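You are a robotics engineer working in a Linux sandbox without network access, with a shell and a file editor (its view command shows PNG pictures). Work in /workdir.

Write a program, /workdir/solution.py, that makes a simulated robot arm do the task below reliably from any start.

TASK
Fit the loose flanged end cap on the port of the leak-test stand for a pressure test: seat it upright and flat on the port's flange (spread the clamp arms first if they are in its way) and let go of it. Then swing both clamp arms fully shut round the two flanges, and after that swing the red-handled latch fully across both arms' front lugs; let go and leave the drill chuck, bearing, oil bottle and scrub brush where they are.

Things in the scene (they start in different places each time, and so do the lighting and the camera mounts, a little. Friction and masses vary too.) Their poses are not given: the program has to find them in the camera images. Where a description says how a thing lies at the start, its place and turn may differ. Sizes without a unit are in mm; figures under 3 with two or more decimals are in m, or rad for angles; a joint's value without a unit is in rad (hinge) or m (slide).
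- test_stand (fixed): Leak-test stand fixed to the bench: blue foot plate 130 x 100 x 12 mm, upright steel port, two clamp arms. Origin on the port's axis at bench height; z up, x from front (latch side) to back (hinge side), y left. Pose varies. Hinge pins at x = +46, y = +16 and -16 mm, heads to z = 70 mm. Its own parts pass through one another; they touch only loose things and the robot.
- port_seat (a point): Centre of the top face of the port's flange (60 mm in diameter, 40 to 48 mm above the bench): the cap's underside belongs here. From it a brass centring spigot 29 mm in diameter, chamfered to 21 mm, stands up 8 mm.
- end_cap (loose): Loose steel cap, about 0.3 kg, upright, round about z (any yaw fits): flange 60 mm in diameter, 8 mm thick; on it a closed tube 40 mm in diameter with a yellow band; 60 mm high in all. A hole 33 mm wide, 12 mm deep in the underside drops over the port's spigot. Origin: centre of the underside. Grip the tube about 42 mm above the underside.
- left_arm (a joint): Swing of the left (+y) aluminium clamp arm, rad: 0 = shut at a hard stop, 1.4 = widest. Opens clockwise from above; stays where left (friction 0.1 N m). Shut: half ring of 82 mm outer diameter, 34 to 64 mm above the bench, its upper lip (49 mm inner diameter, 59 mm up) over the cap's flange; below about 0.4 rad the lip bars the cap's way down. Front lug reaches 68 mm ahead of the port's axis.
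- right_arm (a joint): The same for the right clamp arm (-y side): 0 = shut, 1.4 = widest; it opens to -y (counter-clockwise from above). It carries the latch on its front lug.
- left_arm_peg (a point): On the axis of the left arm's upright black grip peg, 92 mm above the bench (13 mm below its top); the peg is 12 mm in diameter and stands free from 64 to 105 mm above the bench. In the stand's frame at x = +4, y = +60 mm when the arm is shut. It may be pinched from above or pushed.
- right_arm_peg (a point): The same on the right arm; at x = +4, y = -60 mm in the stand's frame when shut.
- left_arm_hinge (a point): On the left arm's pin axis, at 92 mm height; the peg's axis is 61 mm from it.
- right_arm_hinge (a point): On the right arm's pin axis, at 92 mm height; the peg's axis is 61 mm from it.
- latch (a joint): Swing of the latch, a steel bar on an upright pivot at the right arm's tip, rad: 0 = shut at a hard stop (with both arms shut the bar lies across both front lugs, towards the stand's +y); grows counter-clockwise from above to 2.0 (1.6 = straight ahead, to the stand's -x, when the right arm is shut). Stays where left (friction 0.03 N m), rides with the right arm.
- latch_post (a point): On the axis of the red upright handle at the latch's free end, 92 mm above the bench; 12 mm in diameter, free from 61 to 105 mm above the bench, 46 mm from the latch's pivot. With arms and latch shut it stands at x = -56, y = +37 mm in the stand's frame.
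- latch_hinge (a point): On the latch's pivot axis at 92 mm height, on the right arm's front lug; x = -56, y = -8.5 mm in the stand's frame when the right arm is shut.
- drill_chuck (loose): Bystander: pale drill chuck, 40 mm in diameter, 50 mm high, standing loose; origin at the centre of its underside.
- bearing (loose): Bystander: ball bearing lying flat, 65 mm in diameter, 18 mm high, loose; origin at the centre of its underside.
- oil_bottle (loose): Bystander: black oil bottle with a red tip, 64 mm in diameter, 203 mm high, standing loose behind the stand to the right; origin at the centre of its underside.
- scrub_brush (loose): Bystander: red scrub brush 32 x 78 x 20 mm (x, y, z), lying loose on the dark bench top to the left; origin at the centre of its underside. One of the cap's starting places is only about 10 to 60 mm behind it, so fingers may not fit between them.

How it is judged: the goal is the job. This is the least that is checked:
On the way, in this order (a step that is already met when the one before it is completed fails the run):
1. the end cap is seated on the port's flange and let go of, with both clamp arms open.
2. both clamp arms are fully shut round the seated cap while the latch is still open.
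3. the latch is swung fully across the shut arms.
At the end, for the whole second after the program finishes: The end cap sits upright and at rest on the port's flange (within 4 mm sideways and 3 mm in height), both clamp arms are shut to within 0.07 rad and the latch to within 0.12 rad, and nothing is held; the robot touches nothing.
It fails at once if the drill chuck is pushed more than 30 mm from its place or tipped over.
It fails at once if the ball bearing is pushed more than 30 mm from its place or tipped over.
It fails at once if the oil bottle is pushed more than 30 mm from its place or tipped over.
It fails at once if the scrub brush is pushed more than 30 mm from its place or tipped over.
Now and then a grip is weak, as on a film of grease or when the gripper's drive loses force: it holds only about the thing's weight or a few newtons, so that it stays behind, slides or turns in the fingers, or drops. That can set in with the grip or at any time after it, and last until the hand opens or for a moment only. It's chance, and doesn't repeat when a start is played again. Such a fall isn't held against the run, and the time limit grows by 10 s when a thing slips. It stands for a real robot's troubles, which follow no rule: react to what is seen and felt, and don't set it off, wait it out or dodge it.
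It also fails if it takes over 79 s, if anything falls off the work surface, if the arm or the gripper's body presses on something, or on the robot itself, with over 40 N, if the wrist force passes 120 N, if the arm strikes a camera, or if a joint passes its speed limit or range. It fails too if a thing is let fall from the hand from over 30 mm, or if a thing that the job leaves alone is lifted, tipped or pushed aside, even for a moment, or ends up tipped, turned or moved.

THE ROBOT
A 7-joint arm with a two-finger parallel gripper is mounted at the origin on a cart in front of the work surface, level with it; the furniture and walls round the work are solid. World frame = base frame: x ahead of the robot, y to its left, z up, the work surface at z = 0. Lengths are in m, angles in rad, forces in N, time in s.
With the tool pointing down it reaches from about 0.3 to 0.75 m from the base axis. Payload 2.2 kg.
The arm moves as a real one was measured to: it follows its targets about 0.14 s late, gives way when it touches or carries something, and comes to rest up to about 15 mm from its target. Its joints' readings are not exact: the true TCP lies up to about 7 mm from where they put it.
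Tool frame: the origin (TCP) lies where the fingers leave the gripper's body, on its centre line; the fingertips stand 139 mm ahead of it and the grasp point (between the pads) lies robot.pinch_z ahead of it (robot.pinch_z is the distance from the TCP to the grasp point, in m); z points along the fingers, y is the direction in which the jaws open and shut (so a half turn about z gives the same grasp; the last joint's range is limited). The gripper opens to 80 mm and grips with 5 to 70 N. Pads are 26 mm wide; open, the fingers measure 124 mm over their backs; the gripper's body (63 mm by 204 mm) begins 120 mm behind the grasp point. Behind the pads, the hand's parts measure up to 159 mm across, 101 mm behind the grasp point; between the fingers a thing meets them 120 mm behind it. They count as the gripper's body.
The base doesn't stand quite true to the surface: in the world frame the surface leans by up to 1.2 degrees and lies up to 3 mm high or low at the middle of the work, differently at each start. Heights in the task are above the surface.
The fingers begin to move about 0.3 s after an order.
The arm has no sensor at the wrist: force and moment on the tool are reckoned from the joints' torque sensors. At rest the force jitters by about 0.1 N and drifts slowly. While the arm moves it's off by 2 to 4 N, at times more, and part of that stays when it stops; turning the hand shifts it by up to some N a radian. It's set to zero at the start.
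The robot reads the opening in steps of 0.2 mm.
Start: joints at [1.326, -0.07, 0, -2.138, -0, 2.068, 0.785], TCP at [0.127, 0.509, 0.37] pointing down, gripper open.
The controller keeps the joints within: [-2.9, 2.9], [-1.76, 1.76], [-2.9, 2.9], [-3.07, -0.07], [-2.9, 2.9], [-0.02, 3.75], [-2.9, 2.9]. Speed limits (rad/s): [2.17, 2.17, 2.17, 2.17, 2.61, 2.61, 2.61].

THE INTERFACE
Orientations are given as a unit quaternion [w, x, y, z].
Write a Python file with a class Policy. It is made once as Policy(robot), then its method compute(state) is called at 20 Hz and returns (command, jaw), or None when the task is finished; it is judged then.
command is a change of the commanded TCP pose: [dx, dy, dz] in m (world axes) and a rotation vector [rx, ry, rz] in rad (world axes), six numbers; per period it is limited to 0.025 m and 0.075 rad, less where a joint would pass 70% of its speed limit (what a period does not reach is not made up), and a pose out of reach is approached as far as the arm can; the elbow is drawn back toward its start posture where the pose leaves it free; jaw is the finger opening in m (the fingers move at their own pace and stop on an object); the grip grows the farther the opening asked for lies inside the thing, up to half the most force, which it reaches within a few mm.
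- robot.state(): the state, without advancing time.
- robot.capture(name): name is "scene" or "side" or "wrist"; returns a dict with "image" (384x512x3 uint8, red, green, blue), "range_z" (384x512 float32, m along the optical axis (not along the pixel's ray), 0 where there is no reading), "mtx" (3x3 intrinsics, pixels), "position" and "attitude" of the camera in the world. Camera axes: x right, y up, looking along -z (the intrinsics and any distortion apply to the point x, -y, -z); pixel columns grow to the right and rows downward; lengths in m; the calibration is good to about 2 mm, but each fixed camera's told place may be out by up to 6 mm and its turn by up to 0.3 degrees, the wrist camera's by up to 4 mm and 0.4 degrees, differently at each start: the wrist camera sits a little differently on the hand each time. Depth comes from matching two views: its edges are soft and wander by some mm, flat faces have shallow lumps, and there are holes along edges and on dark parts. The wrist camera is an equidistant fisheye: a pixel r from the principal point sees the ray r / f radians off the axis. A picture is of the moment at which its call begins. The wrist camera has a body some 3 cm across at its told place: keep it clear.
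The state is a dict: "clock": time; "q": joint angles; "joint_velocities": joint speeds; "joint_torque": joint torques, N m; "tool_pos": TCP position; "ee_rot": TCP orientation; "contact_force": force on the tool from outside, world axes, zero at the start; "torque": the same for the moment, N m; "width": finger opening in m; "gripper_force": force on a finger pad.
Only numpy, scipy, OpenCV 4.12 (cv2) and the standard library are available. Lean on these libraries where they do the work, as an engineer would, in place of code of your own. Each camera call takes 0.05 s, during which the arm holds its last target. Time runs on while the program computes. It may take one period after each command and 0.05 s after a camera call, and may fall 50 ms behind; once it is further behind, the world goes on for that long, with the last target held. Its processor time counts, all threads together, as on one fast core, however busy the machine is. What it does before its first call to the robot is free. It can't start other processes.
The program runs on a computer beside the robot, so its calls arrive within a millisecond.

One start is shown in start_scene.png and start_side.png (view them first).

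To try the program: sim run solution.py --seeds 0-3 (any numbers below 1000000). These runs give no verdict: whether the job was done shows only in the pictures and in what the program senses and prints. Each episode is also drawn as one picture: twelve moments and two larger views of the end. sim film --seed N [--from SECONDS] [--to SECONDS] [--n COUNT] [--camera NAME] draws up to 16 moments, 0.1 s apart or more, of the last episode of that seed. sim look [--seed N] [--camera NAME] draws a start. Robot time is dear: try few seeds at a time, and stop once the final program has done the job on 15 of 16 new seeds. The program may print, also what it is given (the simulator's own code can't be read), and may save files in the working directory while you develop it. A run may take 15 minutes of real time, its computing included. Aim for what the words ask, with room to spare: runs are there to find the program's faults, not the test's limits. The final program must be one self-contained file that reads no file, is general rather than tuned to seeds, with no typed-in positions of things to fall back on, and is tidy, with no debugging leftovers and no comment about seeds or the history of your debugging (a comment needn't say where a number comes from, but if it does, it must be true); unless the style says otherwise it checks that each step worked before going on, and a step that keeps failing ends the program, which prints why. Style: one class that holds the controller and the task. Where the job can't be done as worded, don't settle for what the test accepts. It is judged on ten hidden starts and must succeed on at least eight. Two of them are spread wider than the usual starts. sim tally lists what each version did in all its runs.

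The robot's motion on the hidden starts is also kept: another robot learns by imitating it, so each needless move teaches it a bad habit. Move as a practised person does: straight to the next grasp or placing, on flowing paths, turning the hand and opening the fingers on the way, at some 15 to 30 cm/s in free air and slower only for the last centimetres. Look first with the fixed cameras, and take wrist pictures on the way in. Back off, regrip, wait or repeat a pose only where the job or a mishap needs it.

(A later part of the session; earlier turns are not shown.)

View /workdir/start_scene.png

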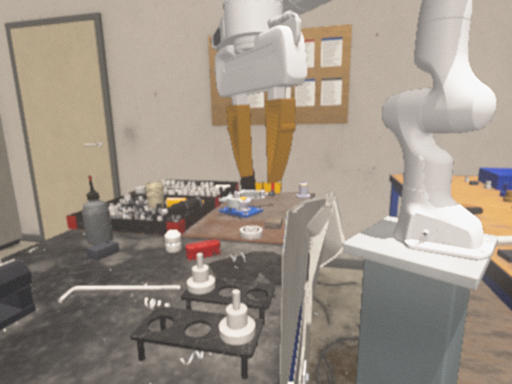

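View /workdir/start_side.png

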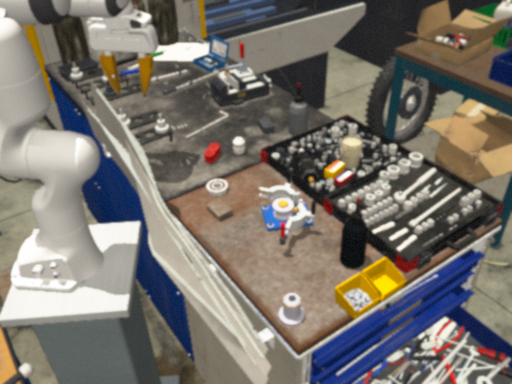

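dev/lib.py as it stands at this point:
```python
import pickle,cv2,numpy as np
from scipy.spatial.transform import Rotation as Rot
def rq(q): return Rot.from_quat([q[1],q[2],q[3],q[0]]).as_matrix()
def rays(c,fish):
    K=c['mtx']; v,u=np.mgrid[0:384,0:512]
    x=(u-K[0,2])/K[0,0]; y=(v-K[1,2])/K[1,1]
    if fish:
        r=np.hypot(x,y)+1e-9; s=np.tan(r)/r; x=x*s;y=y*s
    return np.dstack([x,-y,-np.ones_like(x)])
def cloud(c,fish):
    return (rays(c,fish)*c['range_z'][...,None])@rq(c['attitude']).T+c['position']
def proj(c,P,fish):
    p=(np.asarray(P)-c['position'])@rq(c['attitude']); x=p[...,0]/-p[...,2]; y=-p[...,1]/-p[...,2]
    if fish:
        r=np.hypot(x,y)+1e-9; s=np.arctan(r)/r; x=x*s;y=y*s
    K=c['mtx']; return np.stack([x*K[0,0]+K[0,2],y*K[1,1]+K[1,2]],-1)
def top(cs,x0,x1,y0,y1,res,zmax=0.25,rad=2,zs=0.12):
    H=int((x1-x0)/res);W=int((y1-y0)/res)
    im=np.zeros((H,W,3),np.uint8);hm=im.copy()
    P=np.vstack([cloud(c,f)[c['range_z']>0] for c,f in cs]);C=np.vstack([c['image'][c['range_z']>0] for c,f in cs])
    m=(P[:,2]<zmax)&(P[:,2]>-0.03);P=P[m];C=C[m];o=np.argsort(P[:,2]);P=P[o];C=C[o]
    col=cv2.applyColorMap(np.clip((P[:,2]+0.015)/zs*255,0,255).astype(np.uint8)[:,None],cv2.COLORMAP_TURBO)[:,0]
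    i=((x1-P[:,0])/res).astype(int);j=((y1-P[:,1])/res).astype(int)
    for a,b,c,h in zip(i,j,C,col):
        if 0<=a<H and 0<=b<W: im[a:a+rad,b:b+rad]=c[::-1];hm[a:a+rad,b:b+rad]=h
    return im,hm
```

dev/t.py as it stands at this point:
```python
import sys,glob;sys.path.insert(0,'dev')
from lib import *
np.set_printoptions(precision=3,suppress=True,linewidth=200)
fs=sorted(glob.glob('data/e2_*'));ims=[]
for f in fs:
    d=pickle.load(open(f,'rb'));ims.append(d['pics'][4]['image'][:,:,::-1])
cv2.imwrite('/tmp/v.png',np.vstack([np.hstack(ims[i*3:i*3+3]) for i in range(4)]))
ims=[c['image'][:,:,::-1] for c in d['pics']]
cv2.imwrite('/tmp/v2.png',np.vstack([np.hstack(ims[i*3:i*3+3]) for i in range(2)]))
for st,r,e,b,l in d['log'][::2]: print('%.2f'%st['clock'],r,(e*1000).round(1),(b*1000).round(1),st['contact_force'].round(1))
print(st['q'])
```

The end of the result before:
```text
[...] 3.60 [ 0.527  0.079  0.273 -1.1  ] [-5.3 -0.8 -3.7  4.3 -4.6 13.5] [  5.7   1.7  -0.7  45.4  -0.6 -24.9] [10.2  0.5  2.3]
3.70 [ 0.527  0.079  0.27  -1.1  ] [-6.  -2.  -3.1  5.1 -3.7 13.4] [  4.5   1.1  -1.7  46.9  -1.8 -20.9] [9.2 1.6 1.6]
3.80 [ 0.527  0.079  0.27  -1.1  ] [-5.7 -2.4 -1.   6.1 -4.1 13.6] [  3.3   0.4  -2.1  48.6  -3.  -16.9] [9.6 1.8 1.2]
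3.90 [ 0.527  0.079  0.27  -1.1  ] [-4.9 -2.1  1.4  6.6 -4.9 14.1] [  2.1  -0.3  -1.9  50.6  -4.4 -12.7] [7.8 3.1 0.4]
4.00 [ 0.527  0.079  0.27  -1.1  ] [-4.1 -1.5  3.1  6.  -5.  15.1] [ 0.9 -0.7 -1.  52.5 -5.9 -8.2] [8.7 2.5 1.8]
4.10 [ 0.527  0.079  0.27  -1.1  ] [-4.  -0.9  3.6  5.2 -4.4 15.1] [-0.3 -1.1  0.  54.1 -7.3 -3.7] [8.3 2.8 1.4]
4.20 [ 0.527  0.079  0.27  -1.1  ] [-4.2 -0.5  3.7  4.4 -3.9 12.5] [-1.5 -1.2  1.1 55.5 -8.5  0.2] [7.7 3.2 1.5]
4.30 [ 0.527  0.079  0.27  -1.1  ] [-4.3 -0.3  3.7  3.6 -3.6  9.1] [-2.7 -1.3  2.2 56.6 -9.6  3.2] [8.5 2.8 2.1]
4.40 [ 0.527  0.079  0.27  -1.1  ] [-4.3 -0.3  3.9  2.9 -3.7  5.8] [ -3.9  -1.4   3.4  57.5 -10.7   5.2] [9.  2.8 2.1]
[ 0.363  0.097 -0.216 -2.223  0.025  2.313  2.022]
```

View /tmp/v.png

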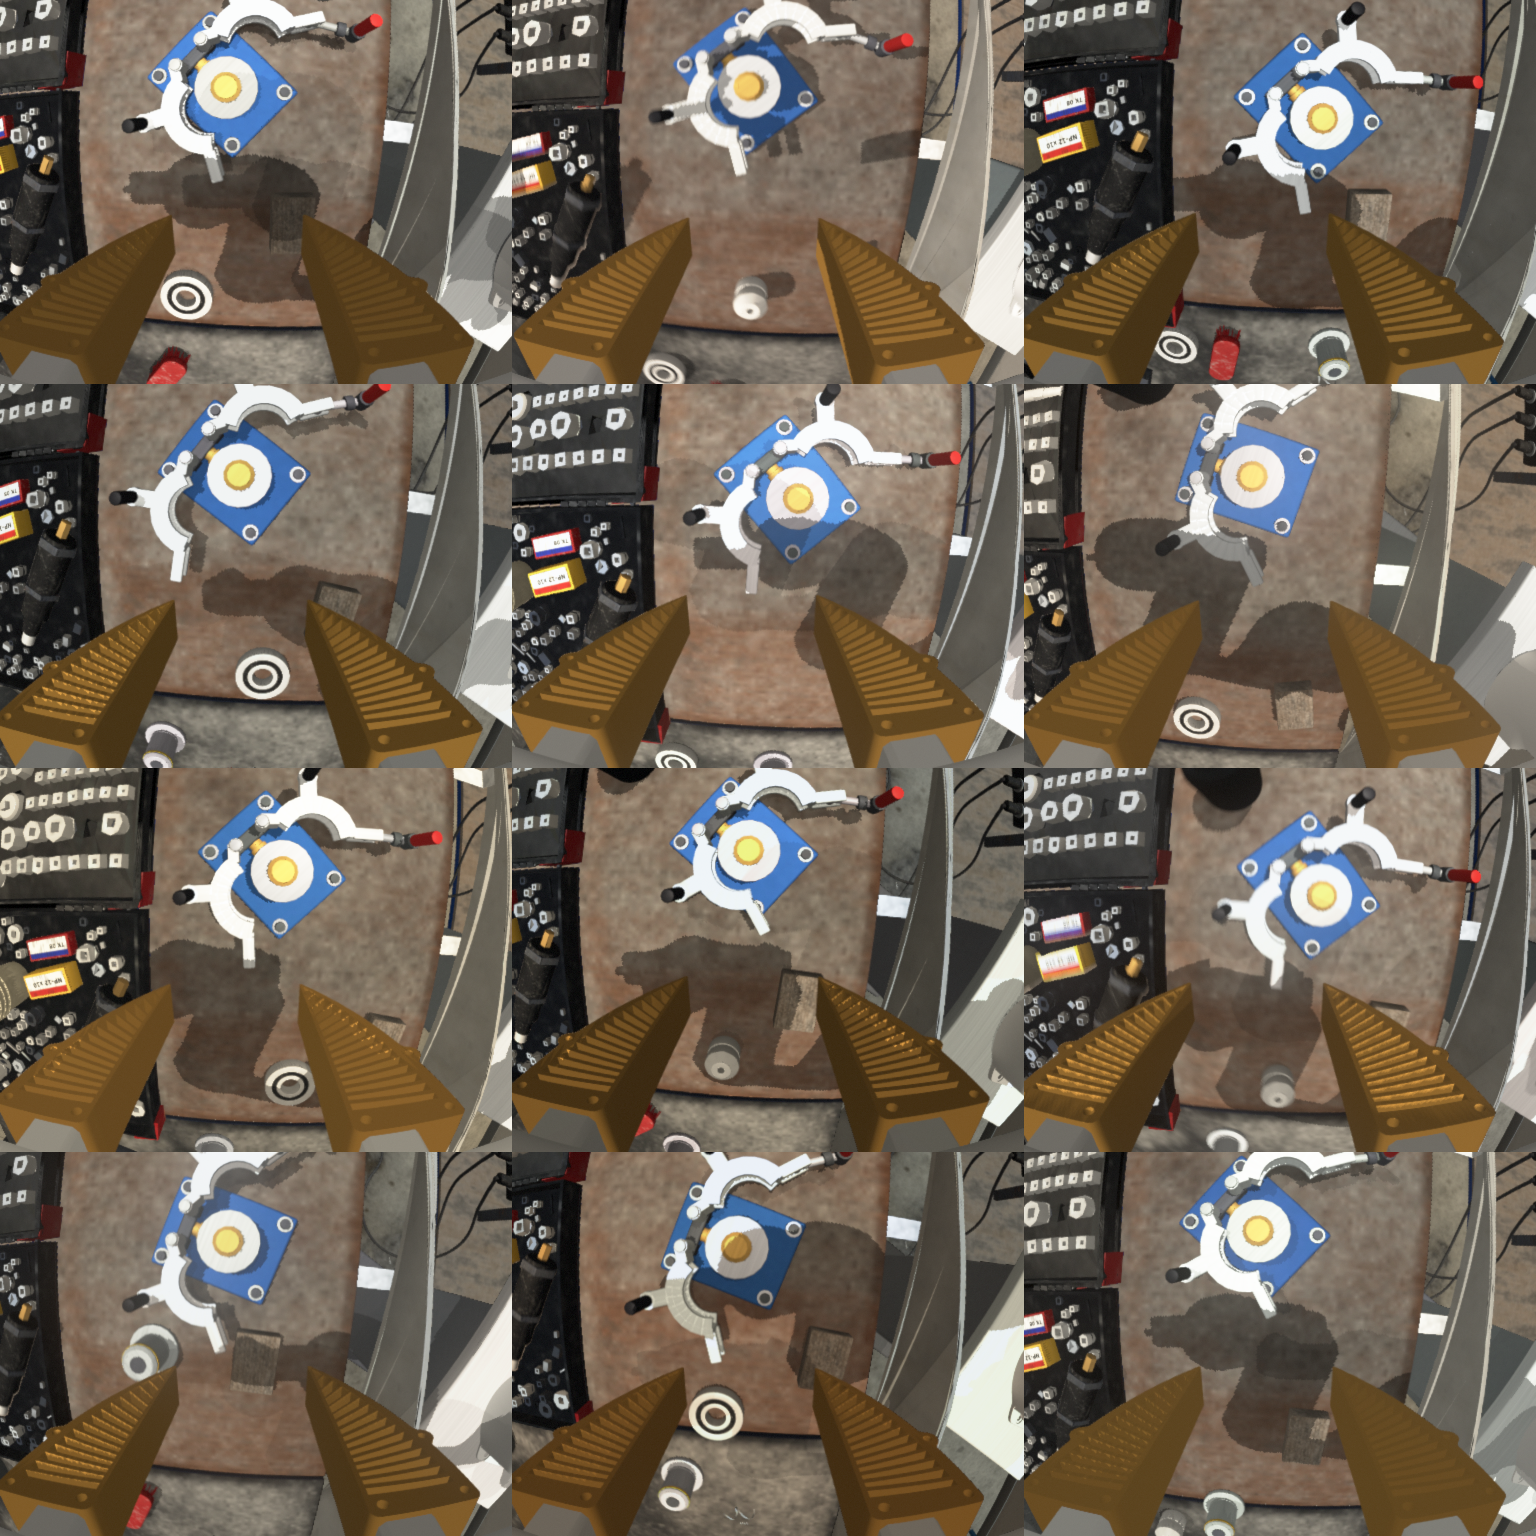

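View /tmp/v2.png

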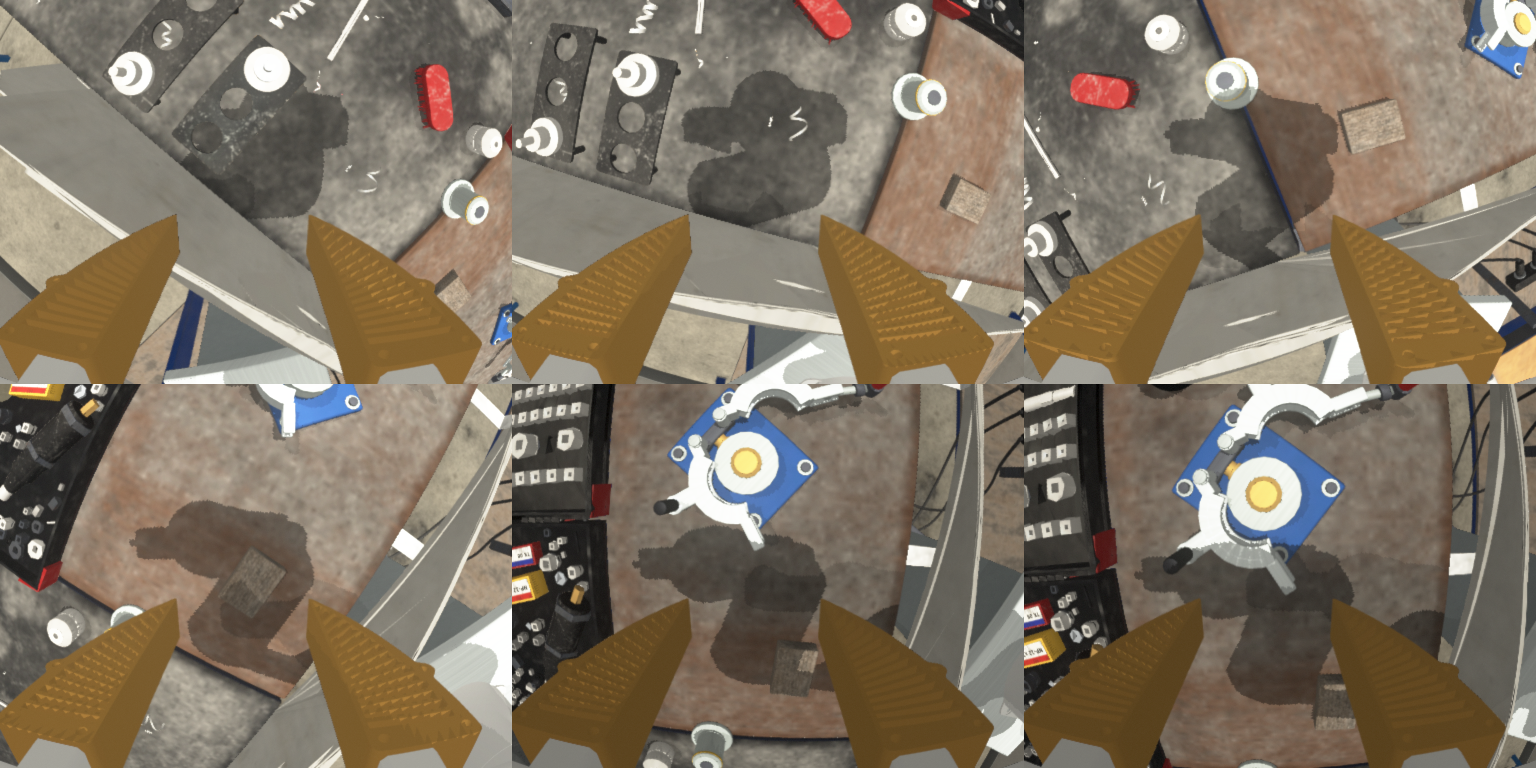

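```bash
cd /workdir; cat > dev/ident.py <<'E'
import sys,glob;sys.path.insert(0,'dev')
from lib import *
np.set_printoptions(precision=4,suppress=True,linewidth=200)
DH=[(0,.333,0),(0,0,-1),(0,.316,1),(.0825,0,1),(-.0825,.384,-1),(0,0,1),(.088,0,1)]
def fk(q):
    T=np.eye(4);Z=[];O=[]
    for (a,d,al),t in zip(DH,q):
        ca,sa=(1,0) if al==0 else (0,al);c,s=np.cos(t),np.sin(t)
        T=T@np.array([[c,-s,0,a],[s*ca,c*ca,-sa,-d*sa],[s*sa,c*sa,ca,d*ca],[0,0,0,1]]);Z.append(T[:3,2]);O.append(T[:3,3])
    return T,np.array(Z),np.array(O)
def jac(q,p):
    T,Z,O=fk(q);return np.vstack([np.cross(Z,p-O).T,Z.T])
def down(y): return np.array([[np.cos(y),np.sin(y),0],[np.sin(y),-np.cos(y),0],[0,0,-1]])
if __name__=='__main__':
  for f in sorted(glob.glob('data/ex_*')):
    d=pickle.load(open(f,'rb'));L=d['log']
    st=L[100][0];T,_,_=fk(st['q']);print((st['tool_pos']-T[:3,3])@T[:3,:3])
    t=np.array([l[0]['clock'] for l in L]);C=np.array([np.r_[l[1],l[2]] for l in L]);Q=np.array([l[0]['q'] for l in L]);V=np.array([l[0]['joint_velocities'] for l in L]);Acc=np.gradient(V,t,axis=0)
    A=[];b=[]
    for i,l in enumerate(L):
        st=l[0];J=jac(st['q'],st['tool_pos']);c=C[max(i-1,0)]
        e=np.r_[c[:3]-st['tool_pos'],Rot.from_matrix(down(c[3])@rq(st['ee_rot']).T).as_rotvec()]
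        v=V[i];mv=abs(v)>0.015
        # project out the stuck joints
        W=np.diag([1,1,1,.3,.3,.3]);Js=(W@J)[:,~mv];N=np.eye(6)-Js@np.linalg.pinv(Js,1e-3) if Js.size else np.eye(6)
        A.append(N@W@np.c_[J*np.sign(v),J*v,J*Acc[i]]);b.append(N@W@e)
    A=np.vstack(A);b=np.hstack(b);k=np.linalg.solve(A.T@A+1e-5*np.eye(21),A.T@b)
    print(k.reshape(3,7),np.std(A@k-b))
  for i in range(0,200,3): print('%.2f'%t[i],V[i].round(3),Q[i])
E
python3 dev/ident.py
```

```text
[-0.    -0.     0.173]
[[ 0.0084  0.0066  0.0039  0.0101  0.0166  0.009   0.0187]
 [ 0.1139  0.2046  0.0939  0.1646  0.0512  0.2257  0.1387]
 [ 0.0014  0.0171  0.0184  0.0119 -0.002   0.0073  0.0062]] 0.001426570135800975
[-0.    -0.     0.173]
[[ 0.0053 -0.0027  0.002   0.0046  0.0184  0.0069  0.016 ]
 [ 0.1317  0.2361  0.1016  0.2032  0.0038  0.2403  0.1438]
 [ 0.0061  0.0177  0.0099  0.0104  0.0082  0.008   0.006 ]] 0.0015117732804184342
[-0.    -0.     0.173]
[[ 0.0059  0.0114  0.0023  0.0213  0.023   0.0061  0.0226]
 [ 0.1112  0.192   0.1168  0.1239 -0.0982  0.2013  0.1417]
 [ 0.0035  0.0249  0.016   0.0215  0.0057  0.0043  0.005 ]] 0.0014044004942901796
[-0.    -0.     0.173]
[[ 0.005  -0.0021  0.0019  0.0057  0.0194  0.0091  0.0155]
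 [ 0.1333  0.2349  0.1015  0.193  -0.0212  0.2291  0.1476]
 [ 0.0061  0.0179  0.0107  0.0102  0.0091  0.008   0.0058]] 0.0015146022266989626
0.00 [-0.001 -0.     0.001  0.001  0.     0.001  0.   ] [ 1.326  -0.0695 -0.0012 -2.1375  0.      2.0679  0.785 ]
0.30 [-0.    -0.    -0.004  0.     0.    -0.    -0.   ] [ 1.326  -0.0695 -0.0013 -2.1375  0.      2.0679  0.785 ]
0.45 [ 0.    -0.    -0.057 -0.011 -0.     0.    -0.   ] [ 1.326  -0.0696 -0.0051 -2.1378  0.      2.0679  0.785 ]
0.60 [-0.07  -0.032 -0.13  -0.08   0.     0.    -0.   ] [ 1.3229 -0.0704 -0.0201 -2.1433  0.      2.0679  0.785 ]
0.75 [-0.215 -0.209 -0.203 -0.236  0.001 -0.    -0.   ] [ 1.3016 -0.0875 -0.0448 -2.1669 -0.      2.0679  0.785 ]
0.90 [-0.352 -0.375 -0.294 -0.338 -0.093 -0.038 -0.001] [ 1.259  -0.1323 -0.0822 -2.2112 -0.0059  2.0662  0.785 ]
1.05 [-0.474 -0.424 -0.37  -0.328 -0.165 -0.077 -0.011] [ 1.1969 -0.1938 -0.1324 -2.2626 -0.0259  2.057   0.7849]
1.20 [-0.566 -0.334 -0.413 -0.213 -0.179 -0.077 -0.107] [ 1.1185 -0.2522 -0.1917 -2.3044 -0.0522  2.0452  0.7756]
1.35 [-0.592 -0.145 -0.409 -0.03  -0.139 -0.055 -0.159] [ 1.0307 -0.2889 -0.254  -2.3231 -0.0768  2.0352  0.7552]
1.50 [-0.549  0.006 -0.351  0.042 -0.066  0.001 -0.17 ] [ 0.9443 -0.2984 -0.3116 -2.322  -0.0921  2.033   0.7299]
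1.65 [-0.447  0.035 -0.261  0.143 -0.001 -0.005 -0.143] [ 0.8697 -0.2974 -0.3582 -2.3095 -0.0967  2.0329  0.7064]
1.80 [-0.343  0.16  -0.137  0.237  0.001 -0.032 -0.093] [ 0.8105 -0.2825 -0.3883 -2.2795 -0.0967  2.0294  0.6886]
1.95 [-0.248  0.207 -0.009  0.211  0.    -0.022 -0.043] [ 0.7663 -0.2537 -0.3992 -2.2446 -0.0967  2.0252  0.6785]
2.10 [-0.125  0.152  0.023  0.123  0.    -0.009 -0.017] [ 0.7397 -0.2259 -0.3987 -2.2191 -0.0967  2.023   0.6743]
2.25 [-0.118  0.064  0.119  0.04   0.019 -0.005 -0.   ] [ 0.7219 -0.2099 -0.3873 -2.2076 -0.0958  2.0221  0.6736]
2.40 [-0.123  0.012  0.135  0.005  0.024 -0.006  0.   ] [ 0.7038 -0.2047 -0.3675 -2.2048 -0.0924  2.0213  0.6736]
2.55 [-0.129 -0.     0.122 -0.     0.025 -0.004 -0.018] [ 0.6849 -0.2042 -0.3481 -2.2047 -0.0888  2.0206  0.6723]
2.70 [-0.125  0.003  0.114 -0.001  0.026 -0.002 -0.023] [ 0.6658 -0.204  -0.3305 -2.2047 -0.085   2.0201  0.6691]
2.85 [-0.116  0.008  0.109 -0.     0.024  0.    -0.02 ] [ 0.6477 -0.2031 -0.3139 -2.2047 -0.0813  2.0201  0.666 ]
3.05 [-0.081  0.008  0.075  0.001  0.016  0.    -0.013] [ 0.6276 -0.2016 -0.295  -2.2047 -0.0774  2.0201  0.6628]
3.20 [-0.12   0.017  0.056  0.     0.005 -0.    -0.035] [ 0.6131 -0.2    -0.2844 -2.2047 -0.0756  2.0201  0.6599]
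3.35 [-0.22   0.051 -0.     0.001  0.     0.001 -0.114] [ 0.5892 -0.1952 -0.2812 -2.2047 -0.0756  2.0201  0.6492]
3.50 [-0.317  0.066 -0.046 -0.08   0.001  0.129 -0.191] [ 0.5467 -0.1862 -0.2829 -2.2097 -0.0756  2.0276  0.626 ]
3.65 [-0.306  0.079 -0.1   -0.114  0.     0.184 -0.216] [ 0.4995 -0.1752 -0.2953 -2.2256 -0.0755  2.0528  0.5945]
3.80 [-0.245  0.071 -0.041 -0.072  0.004  0.128 -0.153] [ 0.4576 -0.1636 -0.3069 -2.2401 -0.0755  2.0772  0.5659]
3.95 [-0.104  0.034  0.    -0.018  0.019  0.043 -0.058] [ 0.43   -0.1556 -0.3082 -2.2468 -0.0733  2.0899  0.5503]
4.10 [-0.065  0.     0.078  0.001  0.019 -0.001 -0.   ] [ 0.4191 -0.1533 -0.3029 -2.2474 -0.0705  2.0923  0.547 ]
4.25 [-0.082  0.     0.103 -0.     0.017  0.     0.   ] [ 0.4081 -0.1533 -0.2885 -2.2474 -0.0677  2.0924  0.547 ]
4.40 [-0.095 -0.     0.095  0.001  0.014 -0.001 -0.001] [ 0.3947 -0.1533 -0.2736 -2.2474 -0.0654  2.0924  0.547 ]
4.55 [-0.095 -0.001  0.087  0.     0.016 -0.001 -0.012] [ 0.3805 -0.1533 -0.2601 -2.2474 -0.0632  2.0924  0.5459]
4.70 [-0.088  0.002  0.083  0.001  0.015  0.    -0.012] [ 0.3668 -0.1531 -0.2474 -2.2474 -0.0609  2.0924  0.5439]
4.90 [-0.065  0.005  0.064 -0.006  0.013  0.009 -0.009] [ 0.3526 -0.1525 -0.2338 -2.2475 -0.0585  2.0925  0.5421]
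5.05 [-0.074  0.016  0.07  -0.095  0.015  0.124 -0.009] [ 0.342  -0.1511 -0.2235 -2.2539 -0.0563  2.1011  0.5408]
5.20 [-0.073  0.052  0.067 -0.235  0.017  0.294 -0.007] [ 0.3309 -0.1463 -0.2131 -2.2786 -0.0539  2.1324  0.5396]
5.35 [-0.069  0.101  0.063 -0.314  0.018  0.402 -0.005] [ 0.3203 -0.1348 -0.2034 -2.321  -0.0513  2.1861  0.5387]
5.50 [-0.063  0.12   0.061 -0.277  0.019  0.372 -0.005] [ 0.3104 -0.1176 -0.1941 -2.3667 -0.0484  2.2461  0.5378]
5.65 [-0.06   0.085  0.059 -0.155  0.015  0.216 -0.005] [ 0.3012 -0.1015 -0.1851 -2.3997 -0.0457  2.2914  0.537 ]
5.80 [-0.058  0.016  0.057 -0.034  0.01   0.045 -0.006] [ 0.2924 -0.0938 -0.1764 -2.4134 -0.0439  2.3102  0.5362]
5.95 [-0.056 -0.     0.053 -0.     0.01   0.007 -0.008] [ 0.2838 -0.0934 -0.1681 -2.4146 -0.0424  2.3124  0.5352]
6.10 [-0.052  0.001  0.05  -0.     0.007  0.    -0.006] [ 0.2757 -0.0934 -0.1603 -2.4146 -0.0412  2.3129  0.5342]
6.25 [-0.048  0.     0.049 -0.001  0.006  0.    -0.004] [ 0.2682 -0.0934 -0.1528 -2.4146 -0.0402  2.3129  0.5334]
6.40 [-0.046  0.001  0.046 -0.     0.006 -0.001 -0.004] [ 0.2612 -0.0934 -0.1458 -2.4146 -0.0393  2.3129  0.5328]
6.60 [-0.032  0.001  0.032 -0.001  0.004 -0.    -0.003] [ 0.2527 -0.0934 -0.1373 -2.4146 -0.0382  2.3129  0.5319]
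6.75 [-0.036  0.     0.034  0.001  0.009  0.008 -0.008] [ 0.2477 -0.0934 -0.1325 -2.4146 -0.0373  2.3131  0.5312]
6.90 [-0.04   0.009  0.031  0.008  0.018  0.028 -0.024] [ 0.242  -0.0933 -0.1274 -2.4145 -0.0353  2.316   0.5289]
7.05 [-0.044  0.119  0.025  0.157  0.03  -0.    -0.04 ] [ 0.2356 -0.0846 -0.1233 -2.403  -0.0318  2.3174  0.5241]
7.20 [-0.046  0.23   0.023  0.27   0.035 -0.    -0.047] [ 0.2288 -0.0577 -0.1197 -2.3697 -0.0267  2.3174  0.5173]
7.35 [-0.045  0.248  0.028  0.266  0.028 -0.001 -0.035] [ 0.222  -0.0206 -0.116  -2.3281 -0.0218  2.3174  0.511 ]
7.50 [-0.038  0.168  0.031  0.167  0.011 -0.006 -0.015] [ 0.2157  0.0115 -0.1117 -2.2951 -0.0188  2.3172  0.5073]
7.65 [-0.032  0.057  0.033  0.055  0.001 -0.01  -0.   ] [ 0.2105  0.0282 -0.1069 -2.2791 -0.018   2.3158  0.5064]
7.80 [-0.029  0.001  0.03   0.007  0.    -0.007 -0.   ] [ 0.206   0.0313 -0.1022 -2.2757 -0.018   2.3145  0.5063]
7.95 [-0.028  0.     0.028  0.002  0.    -0.001  0.   ] [ 0.2017  0.0313 -0.0978 -2.2752 -0.018   2.3139  0.5063]
8.10 [-0.027 -0.     0.026 -0.    -0.001 -0.     0.   ] [ 0.1976  0.0313 -0.0937 -2.2751 -0.018   2.3139  0.5064]
8.25 [-0.025 -0.001  0.025 -0.    -0.     0.    -0.   ] [ 0.1937  0.0313 -0.0898 -2.2751 -0.018   2.3139  0.5063]
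8.45 [-0.017 -0.     0.018 -0.001 -0.001 -0.    -0.002] [ 0.1893  0.0313 -0.0854 -2.2751 -0.018   2.3138  0.5063]
8.60 [-0.02  -0.     0.025  0.001  0.    -0.    -0.096] [ 0.1864  0.0313 -0.0822 -2.2751 -0.018   2.3139  0.5008]
8.75 [-0.018  0.001  0.036  0.003 -0.    -0.    -0.316] [ 0.1835  0.0313 -0.0777 -2.275  -0.018   2.3138  0.4714]
8.90 [-0.012 -0.     0.049  0.004 -0.    -0.002 -0.609] [ 0.1812  0.0313 -0.0714 -2.2746 -0.018   2.3136  0.4027]
9.05 [-0.004 -0.     0.062  0.005 -0.001 -0.004 -0.911] [ 0.18    0.0313 -0.063  -2.2739 -0.018   2.3131  0.2886]
9.20 [ 0.     0.001  0.074  0.009 -0.    -0.004 -1.166] [ 0.1796  0.0313 -0.0528 -2.2728 -0.018   2.3125  0.1323]
9.35 [ 0.001  0.01   0.082  0.016 -0.    -0.004 -1.33 ] [ 0.1796  0.032  -0.0409 -2.271  -0.0179  2.3119 -0.056 ]
9.50 [ 0.001  0.018  0.085  0.022  0.    -0.004 -1.382] [ 0.1796  0.0342 -0.0282 -2.268  -0.0178  2.3112 -0.2607]
9.65 [ 0.001  0.021  0.079  0.025 -0.001 -0.006 -1.312] [ 0.1796  0.0371 -0.0158 -2.2644 -0.0178  2.3106 -0.4641]
9.80 [ 0.     0.02   0.067  0.024 -0.    -0.005 -1.13 ] [ 0.1796  0.0402 -0.0047 -2.2608 -0.0178  2.3099 -0.6485]
9.95 [ 0.001  0.016  0.05   0.019  0.    -0.005 -0.864] [ 0.1796  0.0429  0.0042 -2.2574 -0.0178  2.3092 -0.7988]
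10.10 [-0.     0.011  0.031  0.013 -0.    -0.002 -0.556] [ 0.1796  0.045   0.0104 -2.2549 -0.0178  2.3086 -0.9056]
10.25 [ 0.     0.006  0.012  0.008  0.    -0.002 -0.27 ] [ 0.1796  0.0463  0.0136 -2.2533 -0.0178  2.3082 -0.967 ]
```

```bash
cd /workdir; cat > dev/arm.py <<'E'
import sys,glob;sys.path.insert(0,'dev')
from ident import *
from scipy.optimize import least_squares
R45=Rot.from_euler('z',-np.pi/4).as_matrix()
def tcp(q):
    T,Z,O=fk(q);p=T[:3,3]+0.173*T[:3,2];return p,T[:3,:3]@R45,np.vstack([np.cross(Z,p-O).T,Z.T])
def rv(R): return cv2.Rodrigues(R)[0].ravel()
def ik(q,p,R,k=0.035):
    for it in range(3):
        p0,R0,J=tcp(q);Ji=np.linalg.pinv(J);dq=Ji@np.r_[p-p0,rv(R@R0.T)]
        if it==0: z=np.zeros(7);z[2]=-k*q[2];dq+=z-Ji@J@z
        q=q+dq
    return q
def step(q,v,qc0,qc1,par,n=10):
    a,b,d=par;h=0.05/n
    for i in range(n):
        qc=qc0+(qc1-qc0)*(i+1)/n
        vv=(v+h*(qc-q)/a)/(1+h*b/a);fr=h*d/a/(1+h*b/a)
        v=np.sign(vv)*np.maximum(abs(vv)-fr,0);q=q+h*v
    return q,v
if __name__=='__main__':
  for f in sorted(glob.glob('data/ex_*')):
    d=pickle.load(open(f,'rb'));L=d['log']
    t=np.array([l[0]['clock'] for l in L]);Q=np.array([l[0]['q'] for l in L])
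    qc=Q[0];QC=[]
    for l in L: qc=ik(qc,l[1],down(l[2]));QC.append(qc)
    X=[tcp(q) for q in Q]
    def res(x):
        par=np.exp(x).reshape(3,7);q=Q[0];v=q*0;out=[];prev=Q[0]
        for i in range(len(L)-1):
            q,v=step(q,v,prev,QC[i],par,4);prev=QC[i]
            for _ in range(int(round((t[i+1]-t[i])/0.05))-1): q,v=step(q,v,prev,prev,par,4)
            out.append(np.r_[X[i+1][2]@(q-Q[i+1])*[1,1,1,.3,.3,.3],0.01*(q-Q[i+1])])
        return np.r_[np.ravel(out),0.002*(x-x0)]
    x0=np.log([.005,.018,.01,.011,.006,.008,.006, .1,.18,.09,.16,.1,.2,.12, .005,.005,.003,.006,.018,.008,.017])
    r=least_squares(res,x0,max_nfev=10,diff_step=1e-3);print(np.exp(r.x).reshape(3,7),np.std(r.fun[:-21].reshape(-1,13),0)[:6]*1000,abs(np.array(QC)-Q)[[55,100,200]].max(1))
E
time python3 dev/arm.py
```

```text
[[0.0044 0.0107 0.0152 0.0087 0.0156 0.0017 0.0068]
 [0.1426 0.2263 0.1011 0.1879 0.0636 0.3265 0.1474]
 [0.0074 0.011  0.0035 0.011  0.0202 0.0094 0.0208]] [3.0916 1.5119 2.4324 0.7997 1.7009 1.2413] [0.0197 0.0872 0.0307]
[[0.005  0.0185 0.0146 0.0109 0.0124 0.0054 0.0063]
 [0.1527 0.2543 0.1172 0.2254 0.0635 0.3251 0.1501]
 [0.0047 0.001  0.0015 0.0043 0.0183 0.0033 0.0188]] [2.0286 1.2771 1.7992 0.912  1.5528 0.9362] [0.0266 0.0854 0.0316]
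[[0.0069 0.0095 0.0145 0.0083 0.0074 0.0016 0.0059]
 [0.1251 0.2503 0.1196 0.21   0.0127 0.3359 0.1563]
 [0.0069 0.0058 0.0035 0.0085 0.0229 0.0056 0.0195]] [3.5706 1.6884 2.2012 1.1358 1.6967 1.1614] [0.0283 0.0841 0.0339]
[[0.0034 0.0175 0.0157 0.0103 0.0106 0.0047 0.0063]
 [0.1432 0.2501 0.1177 0.2138 0.0259 0.3067 0.1537]
 [0.0068 0.0016 0.0031 0.0063 0.0225 0.0069 0.0199]] [2.4067 1.3733 1.8661 0.9257 1.3941 1.1042] [0.0268 0.0847 0.0342]

real	0m14.445s
user	0m25.275s
sys	0m0.064s
```

```bash
cd /workdir; cat > dev/ctl.py <<'E'
import sys;sys.path.insert(0,'dev')
from arm import *
A=np.array([.005,.016,.014,.010,.010,.004,.0065]);B=np.array([.143,.245,.115,.21,.06,.31,.15]);D=np.array([.0062,.005,.003,.007,.02,.006,.019])
def sim(kp,ki,ff,eps,lagff,seed,L=0.2):
    rng=np.random.default_rng(seed);par=np.array([A*rng.uniform(.8,1.3,7),B*rng.uniform(.8,1.2,7),D*np.exp(rng.uniform(-.7,.7,7))]);off=rng.normal(0,0.003,7)
    q=np.array([1.326,-0.07,0,-2.138,0,2.068,0.785]);v=q*0;qc=q-off;p,R,J=tcp(q)
    p0=np.r_[p,1.326];S=[];g=p0
    for t0,T,n in [(0,3,[.5,.15,.3,-1.1]),(2.6,1.0,[.5,.15,.22,-1.1]),(4.0,.6,[.5,.15,.27,-1.1]),(4.3,1.0,[.48,.02,.27,-1.4]),(5.0,.7,[.48,.02,.22,-1.4]),(5.9,1.2,[.43,.04,.22,-1.4])]:
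        S.append((t0,T,np.array(n)-g));g=np.array(n)
    def ref(t):
        p=p0.copy()
        for t0,T,d in S: p+=d*(1-np.cos(np.pi*np.clip((t-t0)/T,0,1)))/2
        return p
    I=np.zeros(7);E=[];V=[]
    for i in range(170):
        t=i*.05;p,R,J=tcp(q);Ji=np.linalg.pinv(J)
        r=ref(t);e=ref(t-L);err=np.r_[e[:3]-p,rv(down(e[3])@R.T)];E.append(err);V.append((J@v)[:3])
        w=(ref(t-0.05)-ref(t-0.15))/0.1;vq=Ji@np.r_[w[:3],0,0,w[3]];eq=Ji@err
        I=np.clip(I+ki*0.05*eq,-.008,.008)
        o=J@(lagff*(B+0.025-L)*vq+ff*D*np.tanh((eq+0.15*vq)/(eps*D))+kp*eq+I)
        n=ik(qc,r[:3]+o[:3],cv2.Rodrigues(o[3:])[0]@down(r[3]));q,v=step(q,v,qc+off,n+off,par,5);qc=n
    E=np.array(E)*1000;n=np.linalg.norm(E[:,:3],axis=1);V=np.array(V)
    return [n[:60].max(),n[66:76].mean(),n[80],n[104:118].mean(),n[122:146].mean(),n[155:].mean(),np.linalg.norm(E[155:,3:],axis=1).mean(),1000*np.linalg.norm(V[155:],axis=1).mean(),np.abs(np.diff(V,2,axis=0)).mean()*1000]
np.set_printoptions(precision=1)
for c in [(0,0,0,1,0),(1,0,0,1,1),(1.5,1,0,1,1),(.5,1,.8,.3,1),(1,1,.8,.3,1),(1,1,.8,.6,1),(1,2,.8,.6,1),(1,1,.8,.6,0),(1.5,2,.8,.6,1),(1,2,1,.5,1),(2,2,.6,.5,1)]:
    r=np.array([sim(*c,s) for s in range(8)]);print(c,r.mean(0),r.max(0))
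E
OMP_NUM_THREADS=1 python3 dev/ctl.py
```

```bash
cd /workdir; cat > dev/t.py <<'E'
import sys,glob;sys.path.insert(0,'dev')
from lib import *
fs=sorted(glob.glob('data/e*_*'));ims=[]
for f in fs[:6]:
    d=pickle.load(open(f,'rb'));r=[]
    for k,sl in (('side',np.s_[110:340,170:370]),('scene',np.s_[170:285,150:330])):
        c=d[k];P=cloud(c,0);z=cv2.applyColorMap(np.clip((P[...,2]+0.015)/0.1*255,0,255).astype(np.uint8),cv2.COLORMAP_TURBO);z[c['range_z']==0]=0
        for im in (c['image'][:,:,::-1],z): r.append(cv2.resize(im[sl],None,fx=(1.5 if k=='side' else 3),fy=(1.5 if k=='side' else 3),interpolation=cv2.INTER_NEAREST))
    ims.append(np.hstack(r))
cv2.imwrite('/tmp/v.png',np.vstack(ims))
E
python3 dev/t.py
```

View /tmp/v.png

```text
(0, 0, 0, 1, 0) [11.  13.7  8.  10.2  6.9  4.9 19.3  0.4  1.3] [13.3 17.4 11.2 14.4  9.4  7.  33.2  0.8  1.4]
(1, 0, 0, 1, 1) [7.5 5.6 3.2 6.  2.9 2.5 9.2 0.3 1.8] [10.5  8.7  4.3  8.3  4.4  3.6 16.7  0.4  1.9]
(1.5, 1, 0, 1, 1) [5.  3.4 1.3 3.9 1.6 0.9 4.6 0.3 2. ] [6.4 5.9 1.8 5.4 2.4 2.1 7.2 0.4 2.1]
(0.5, 1, 0.8, 0.3, 1) [5.3 3.1 1.1 3.9 2.2 0.7 3.1 0.2 1.7] [7.9 6.7 2.1 6.3 3.2 2.  5.4 0.3 1.9]
(1, 1, 0.8, 0.3, 1) [4.2 2.4 0.9 3.1 1.7 0.6 2.3 0.4 2. ] [5.9 5.  1.6 4.8 2.7 1.4 4.  1.  2.2]
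(1, 1, 0.8, 0.6, 1) [4.3 2.4 1.  3.1 1.7 0.6 3.  0.2 1.9] [6.  5.  1.5 4.8 2.6 1.6 5.6 0.2 2. ]
(1, 2, 0.8, 0.6, 1) [4.  2.4 1.  3.1 1.6 0.7 3.  0.2 1.9] [5.8 4.9 1.7 5.3 2.3 2.  5.5 0.3 2.1]
(1, 1, 0.8, 0.6, 0) [4.9 4.5 1.9 4.6 2.8 0.9 4.  0.3 1.9] [7.4 6.6 3.2 6.2 3.6 2.4 8.4 0.3 2. ]
(1.5, 2, 0.8, 0.6, 1) [3.4 1.9 1.  2.7 1.3 0.6 2.6 0.3 2.3] [4.8 3.8 1.5 4.1 1.9 1.5 5.5 0.4 2.5]
(1, 2, 1, 0.5, 1) [3.7 2.1 1.  2.8 1.6 0.7 2.9 0.4 2.2] [6.1 4.4 1.6 4.7 2.3 1.6 4.9 0.7 2.3]
(2, 2, 0.6, 0.5, 1) [3.2 1.7 0.9 2.6 1.1 0.6 2.6 0.4 2.6] [3.9 3.4 1.6 3.7 1.7 1.4 5.  0.7 2.8]
```

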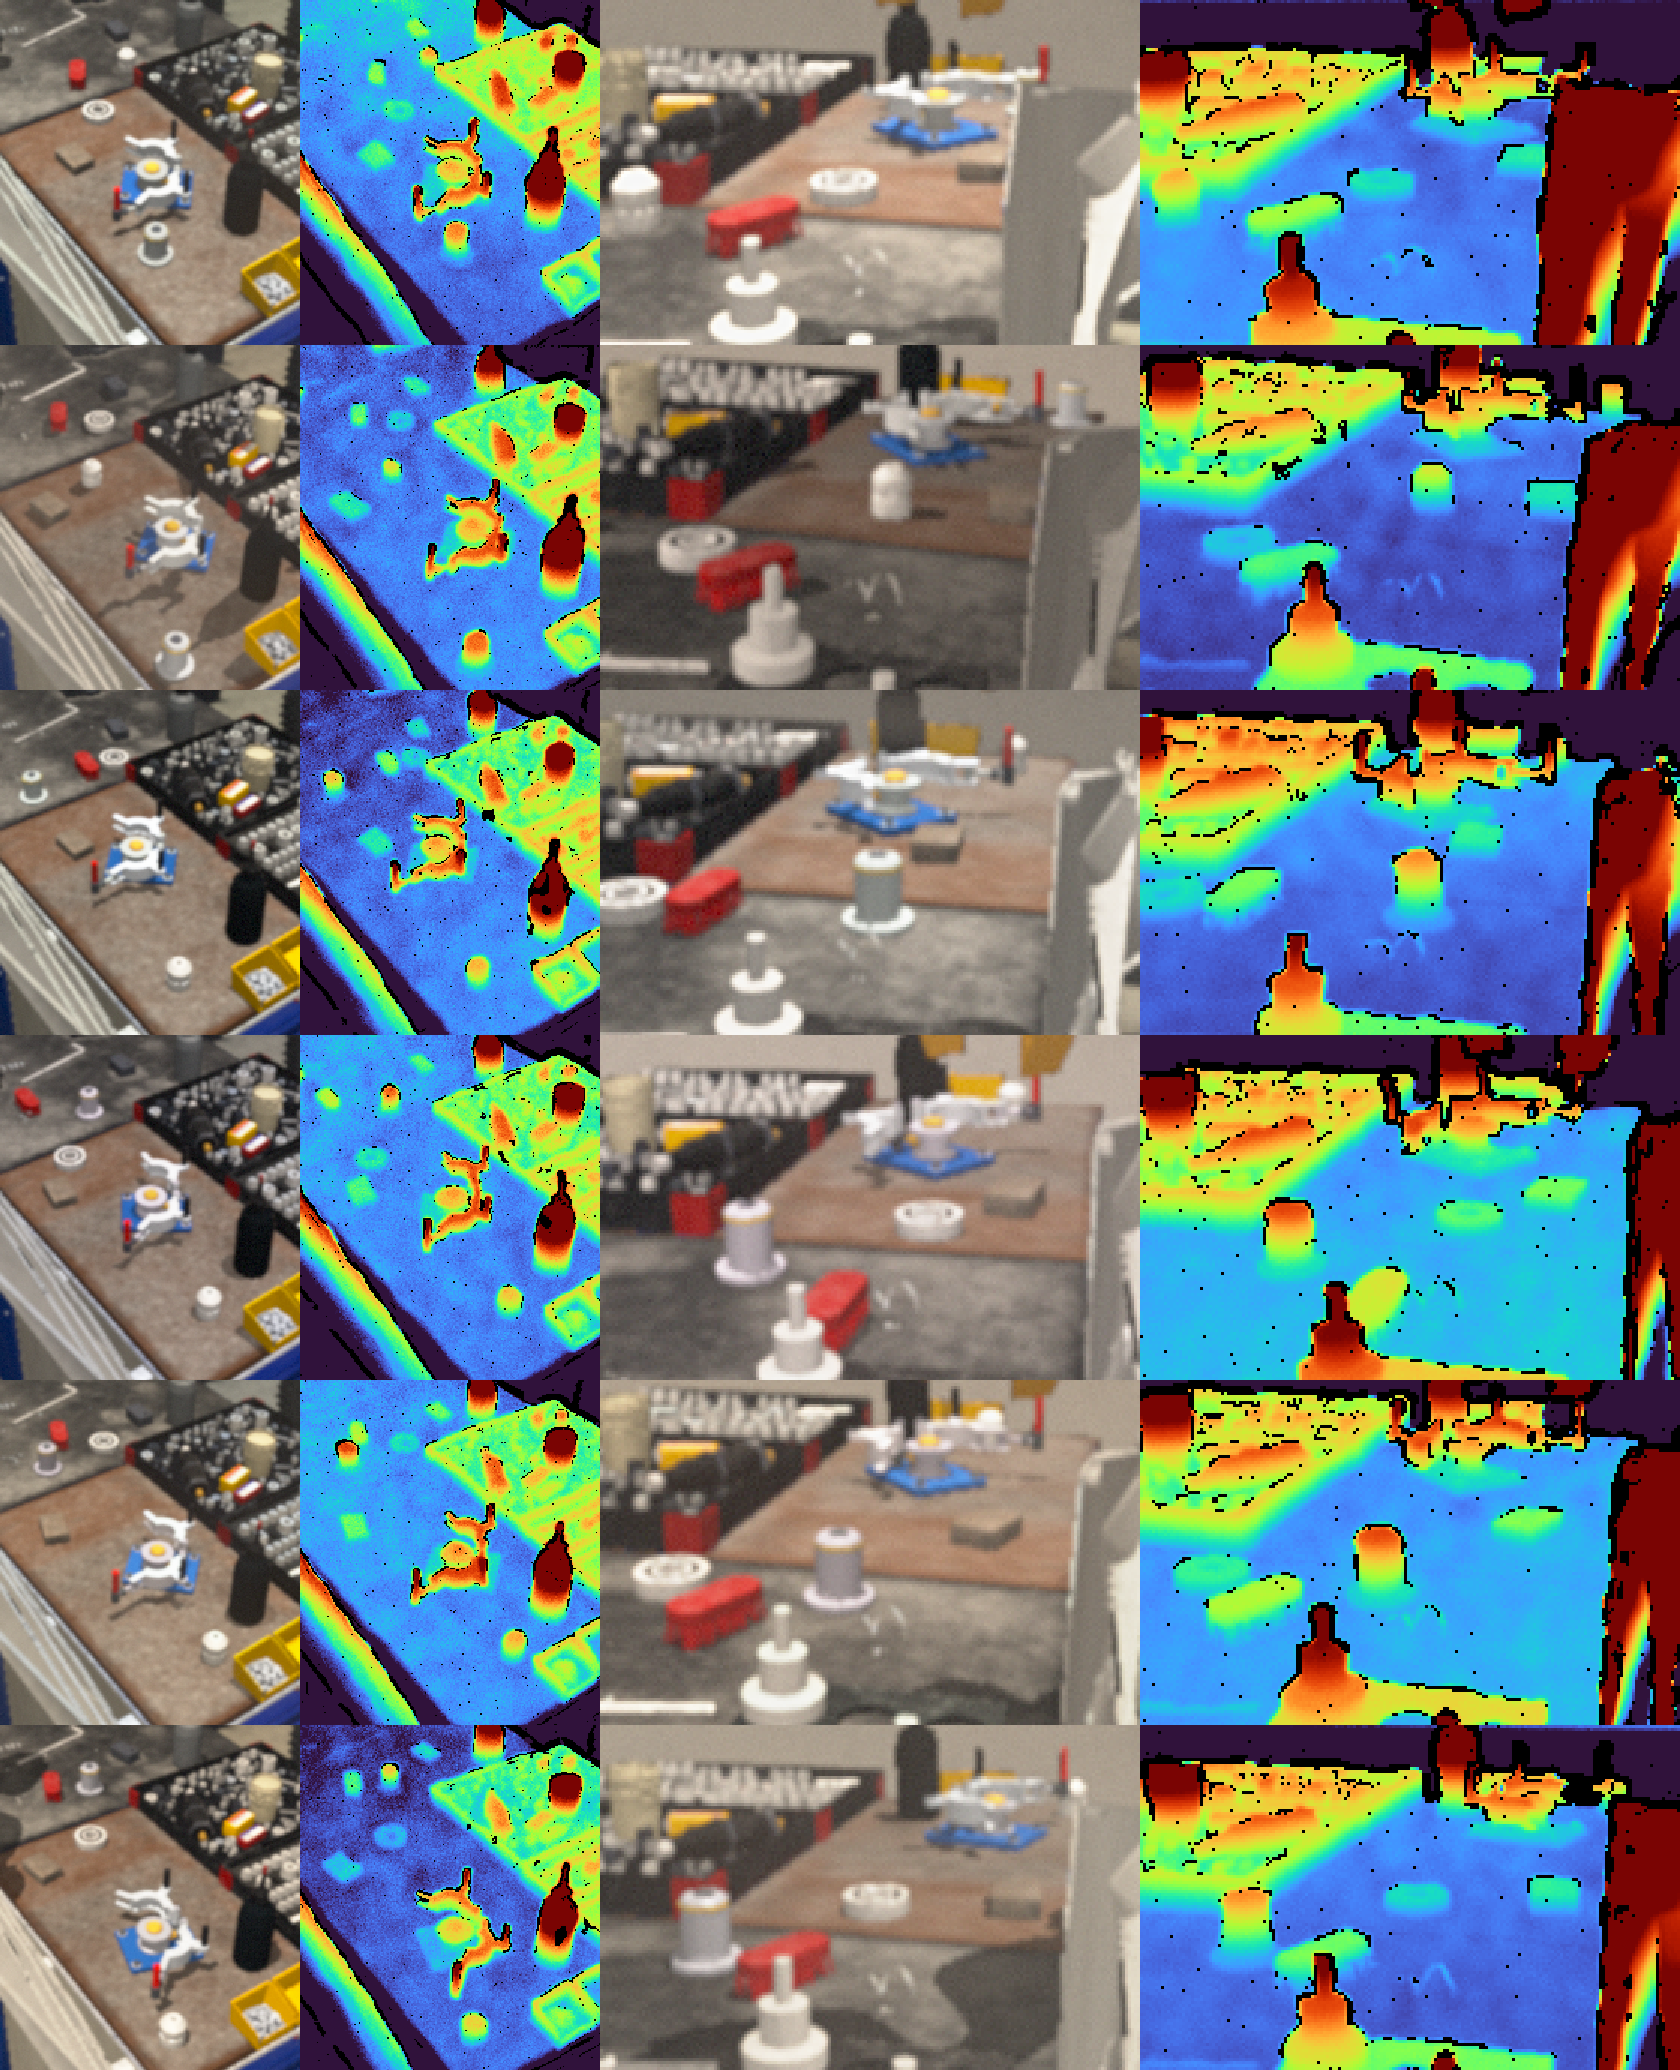

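```bash
cd /workdir; cat > dev/t.py <<'E'
import sys,glob;sys.path.insert(0,'dev')
from lib import *
np.set_printoptions(precision=1,suppress=True,linewidth=200)
al=[]
for f in sorted(glob.glob('data/e*_*')):
    d=pickle.load(open(f,'rb'));o=[]
    for c in d['pics'][:3]:
        s=c['state'];P=cloud(c,1)[c['range_z']>0];Q=(P-s['tool_pos'])@rq(s['ee_rot'])*1000
        q=Q[(Q[:,2]>75)&(Q[:,2]<125)]
        inner=q[(abs(q[:,0])<6)&(abs(abs(q[:,1])-40)<6)]
        y=(np.median(inner[inner[:,1]>0,1]),np.median(inner[inner[:,1]<0,1]))
        fr=q[(abs(q[:,1])>45)&(abs(q[:,1])<56)&(q[:,0]>3)&(q[:,0]<20)]
        t=Q[(abs(abs(Q[:,1]-sum(y)/2)-41)<3)&(abs(Q[:,0]-8)<5)&(Q[:,2]<150)]
        o.append([np.median(fr[:,0]),sum(y)/2,y[0]-y[1],np.percentile(t[:,2],97)])
    print(f,np.array(o).ravel());al.append(o[0])
print(np.mean(al,0),np.std(al,0))
# finger profile
c=pickle.load(open('data/ex_3802.pkl','rb'))['pics'][1];s=c['state'];P=cloud(c,1);Q=(P-s['tool_pos'])@rq(s['ee_rot'])*1000
h=cv2.cvtColor(c['image'],cv2.COLOR_RGB2HSV);m=(h[...,1]>150)&(c['range_z']>0)&(Q[...,2]<150)&(Q[...,0]>8);q=Q[m]
for z in range(138,30,-8): k=q[(abs(q[:,2]-z)<1)&(q[:,1]>0)]; print(z,np.percentile(k[:,1],[0,100]) if len(k) else '')
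E
python3 dev/t.py
```

```text
data/e2_37307.pkl [ 11.8  -1.5  79.4 125.7  11.8  -1.5  79.5 124.8  11.8  -1.6  79.4 124.8]
data/e2_37785.pkl [  9.    0.7  79.7 127.2   8.9   0.7  79.7 126.9   9.    0.7  79.9 127.5]
data/e2_39019.pkl [ 13.5  -0.9  79.4 122.7  13.4  -0.9  79.4 122.4  13.5  -0.8  79.3 121.9]
data/e2_39647.pkl [ 12.    0.7  79.3 124.9  12.    0.7  79.4 124.6  11.9   0.6  79.3 124.3]
data/e2_39786.pkl [ 13.1  -0.6  79.5 125.7  13.1  -0.6  79.5 124.9  13.1  -0.6  79.4 126.7]
data/e2_40404.pkl [ 10.4   0.4  79.5 124.6  10.4   0.4  79.5 123.8  10.4   0.3  79.4 124.3]
data/e2_40722.pkl [  9.8  -3.1  79.7 125.9   9.9  -3.2  79.6 126.5   9.9  -3.1  79.7 125.7]
data/e2_40880.pkl [ 14.9   0.3  79.6 124.9  14.9   0.4  79.8 124.8  14.9   0.4  79.7 123.7]
data/e2_40907.pkl [ 12.8  -4.2  79.3 123.2  12.9  -4.2  79.4 123.1  12.9  -4.2  79.4 123.7]
data/e2_41144.pkl [ 12.    1.2  79.4 125.7  12.1   1.1  79.4 125.7  12.    1.1  79.6 125.2]
data/e2_41507.pkl [ 11.   -1.9  79.6 125.9  11.1  -2.   79.8 124.9  11.1  -1.9  79.5 125.1]
data/e2_41791.pkl [ 12.    1.4  79.4 125.4  12.    1.4  79.3 124.6  12.    1.4  79.4 124.6]
data/ex_3607.pkl [ 12.4  -0.8  79.2 123.7  12.5  -0.7  79.3 124.   12.4  -0.6  79.4 123.7]
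data/ex_3802.pkl [  9.7   0.7  79.7 124.8   9.7   0.6  79.8 124.3   9.7   0.8  79.8 125.3]
data/ex_3992.pkl [  9.   -0.1  79.8 126.5   8.9  -0.1  79.5 126.8   8.9  -0.   79.6 126.3]
data/ex_4134.pkl [ 11.   -3.3  79.3 124.4  11.   -3.3  79.1 124.4  10.9  -3.2  79.3 123.7]
[ 11.5  -0.7  79.5 125.1] [1.6 1.6 0.2 1.1]
138 [41.  46.7]
130 [39.8 48.6]
122 [40.2 54.1]
114 [40.1 59.2]
106 [40.3 62.4]
98 [40.  61.9]
90 [40.3 68.6]
82 [40.2 70.7]
74 [40.5 70.1]
66 [40.7 75.1]
58 [40.6 80.2]
50 [40.5 78.3]
42 [40.4 79.8]
34 [40.2 79.7]
```

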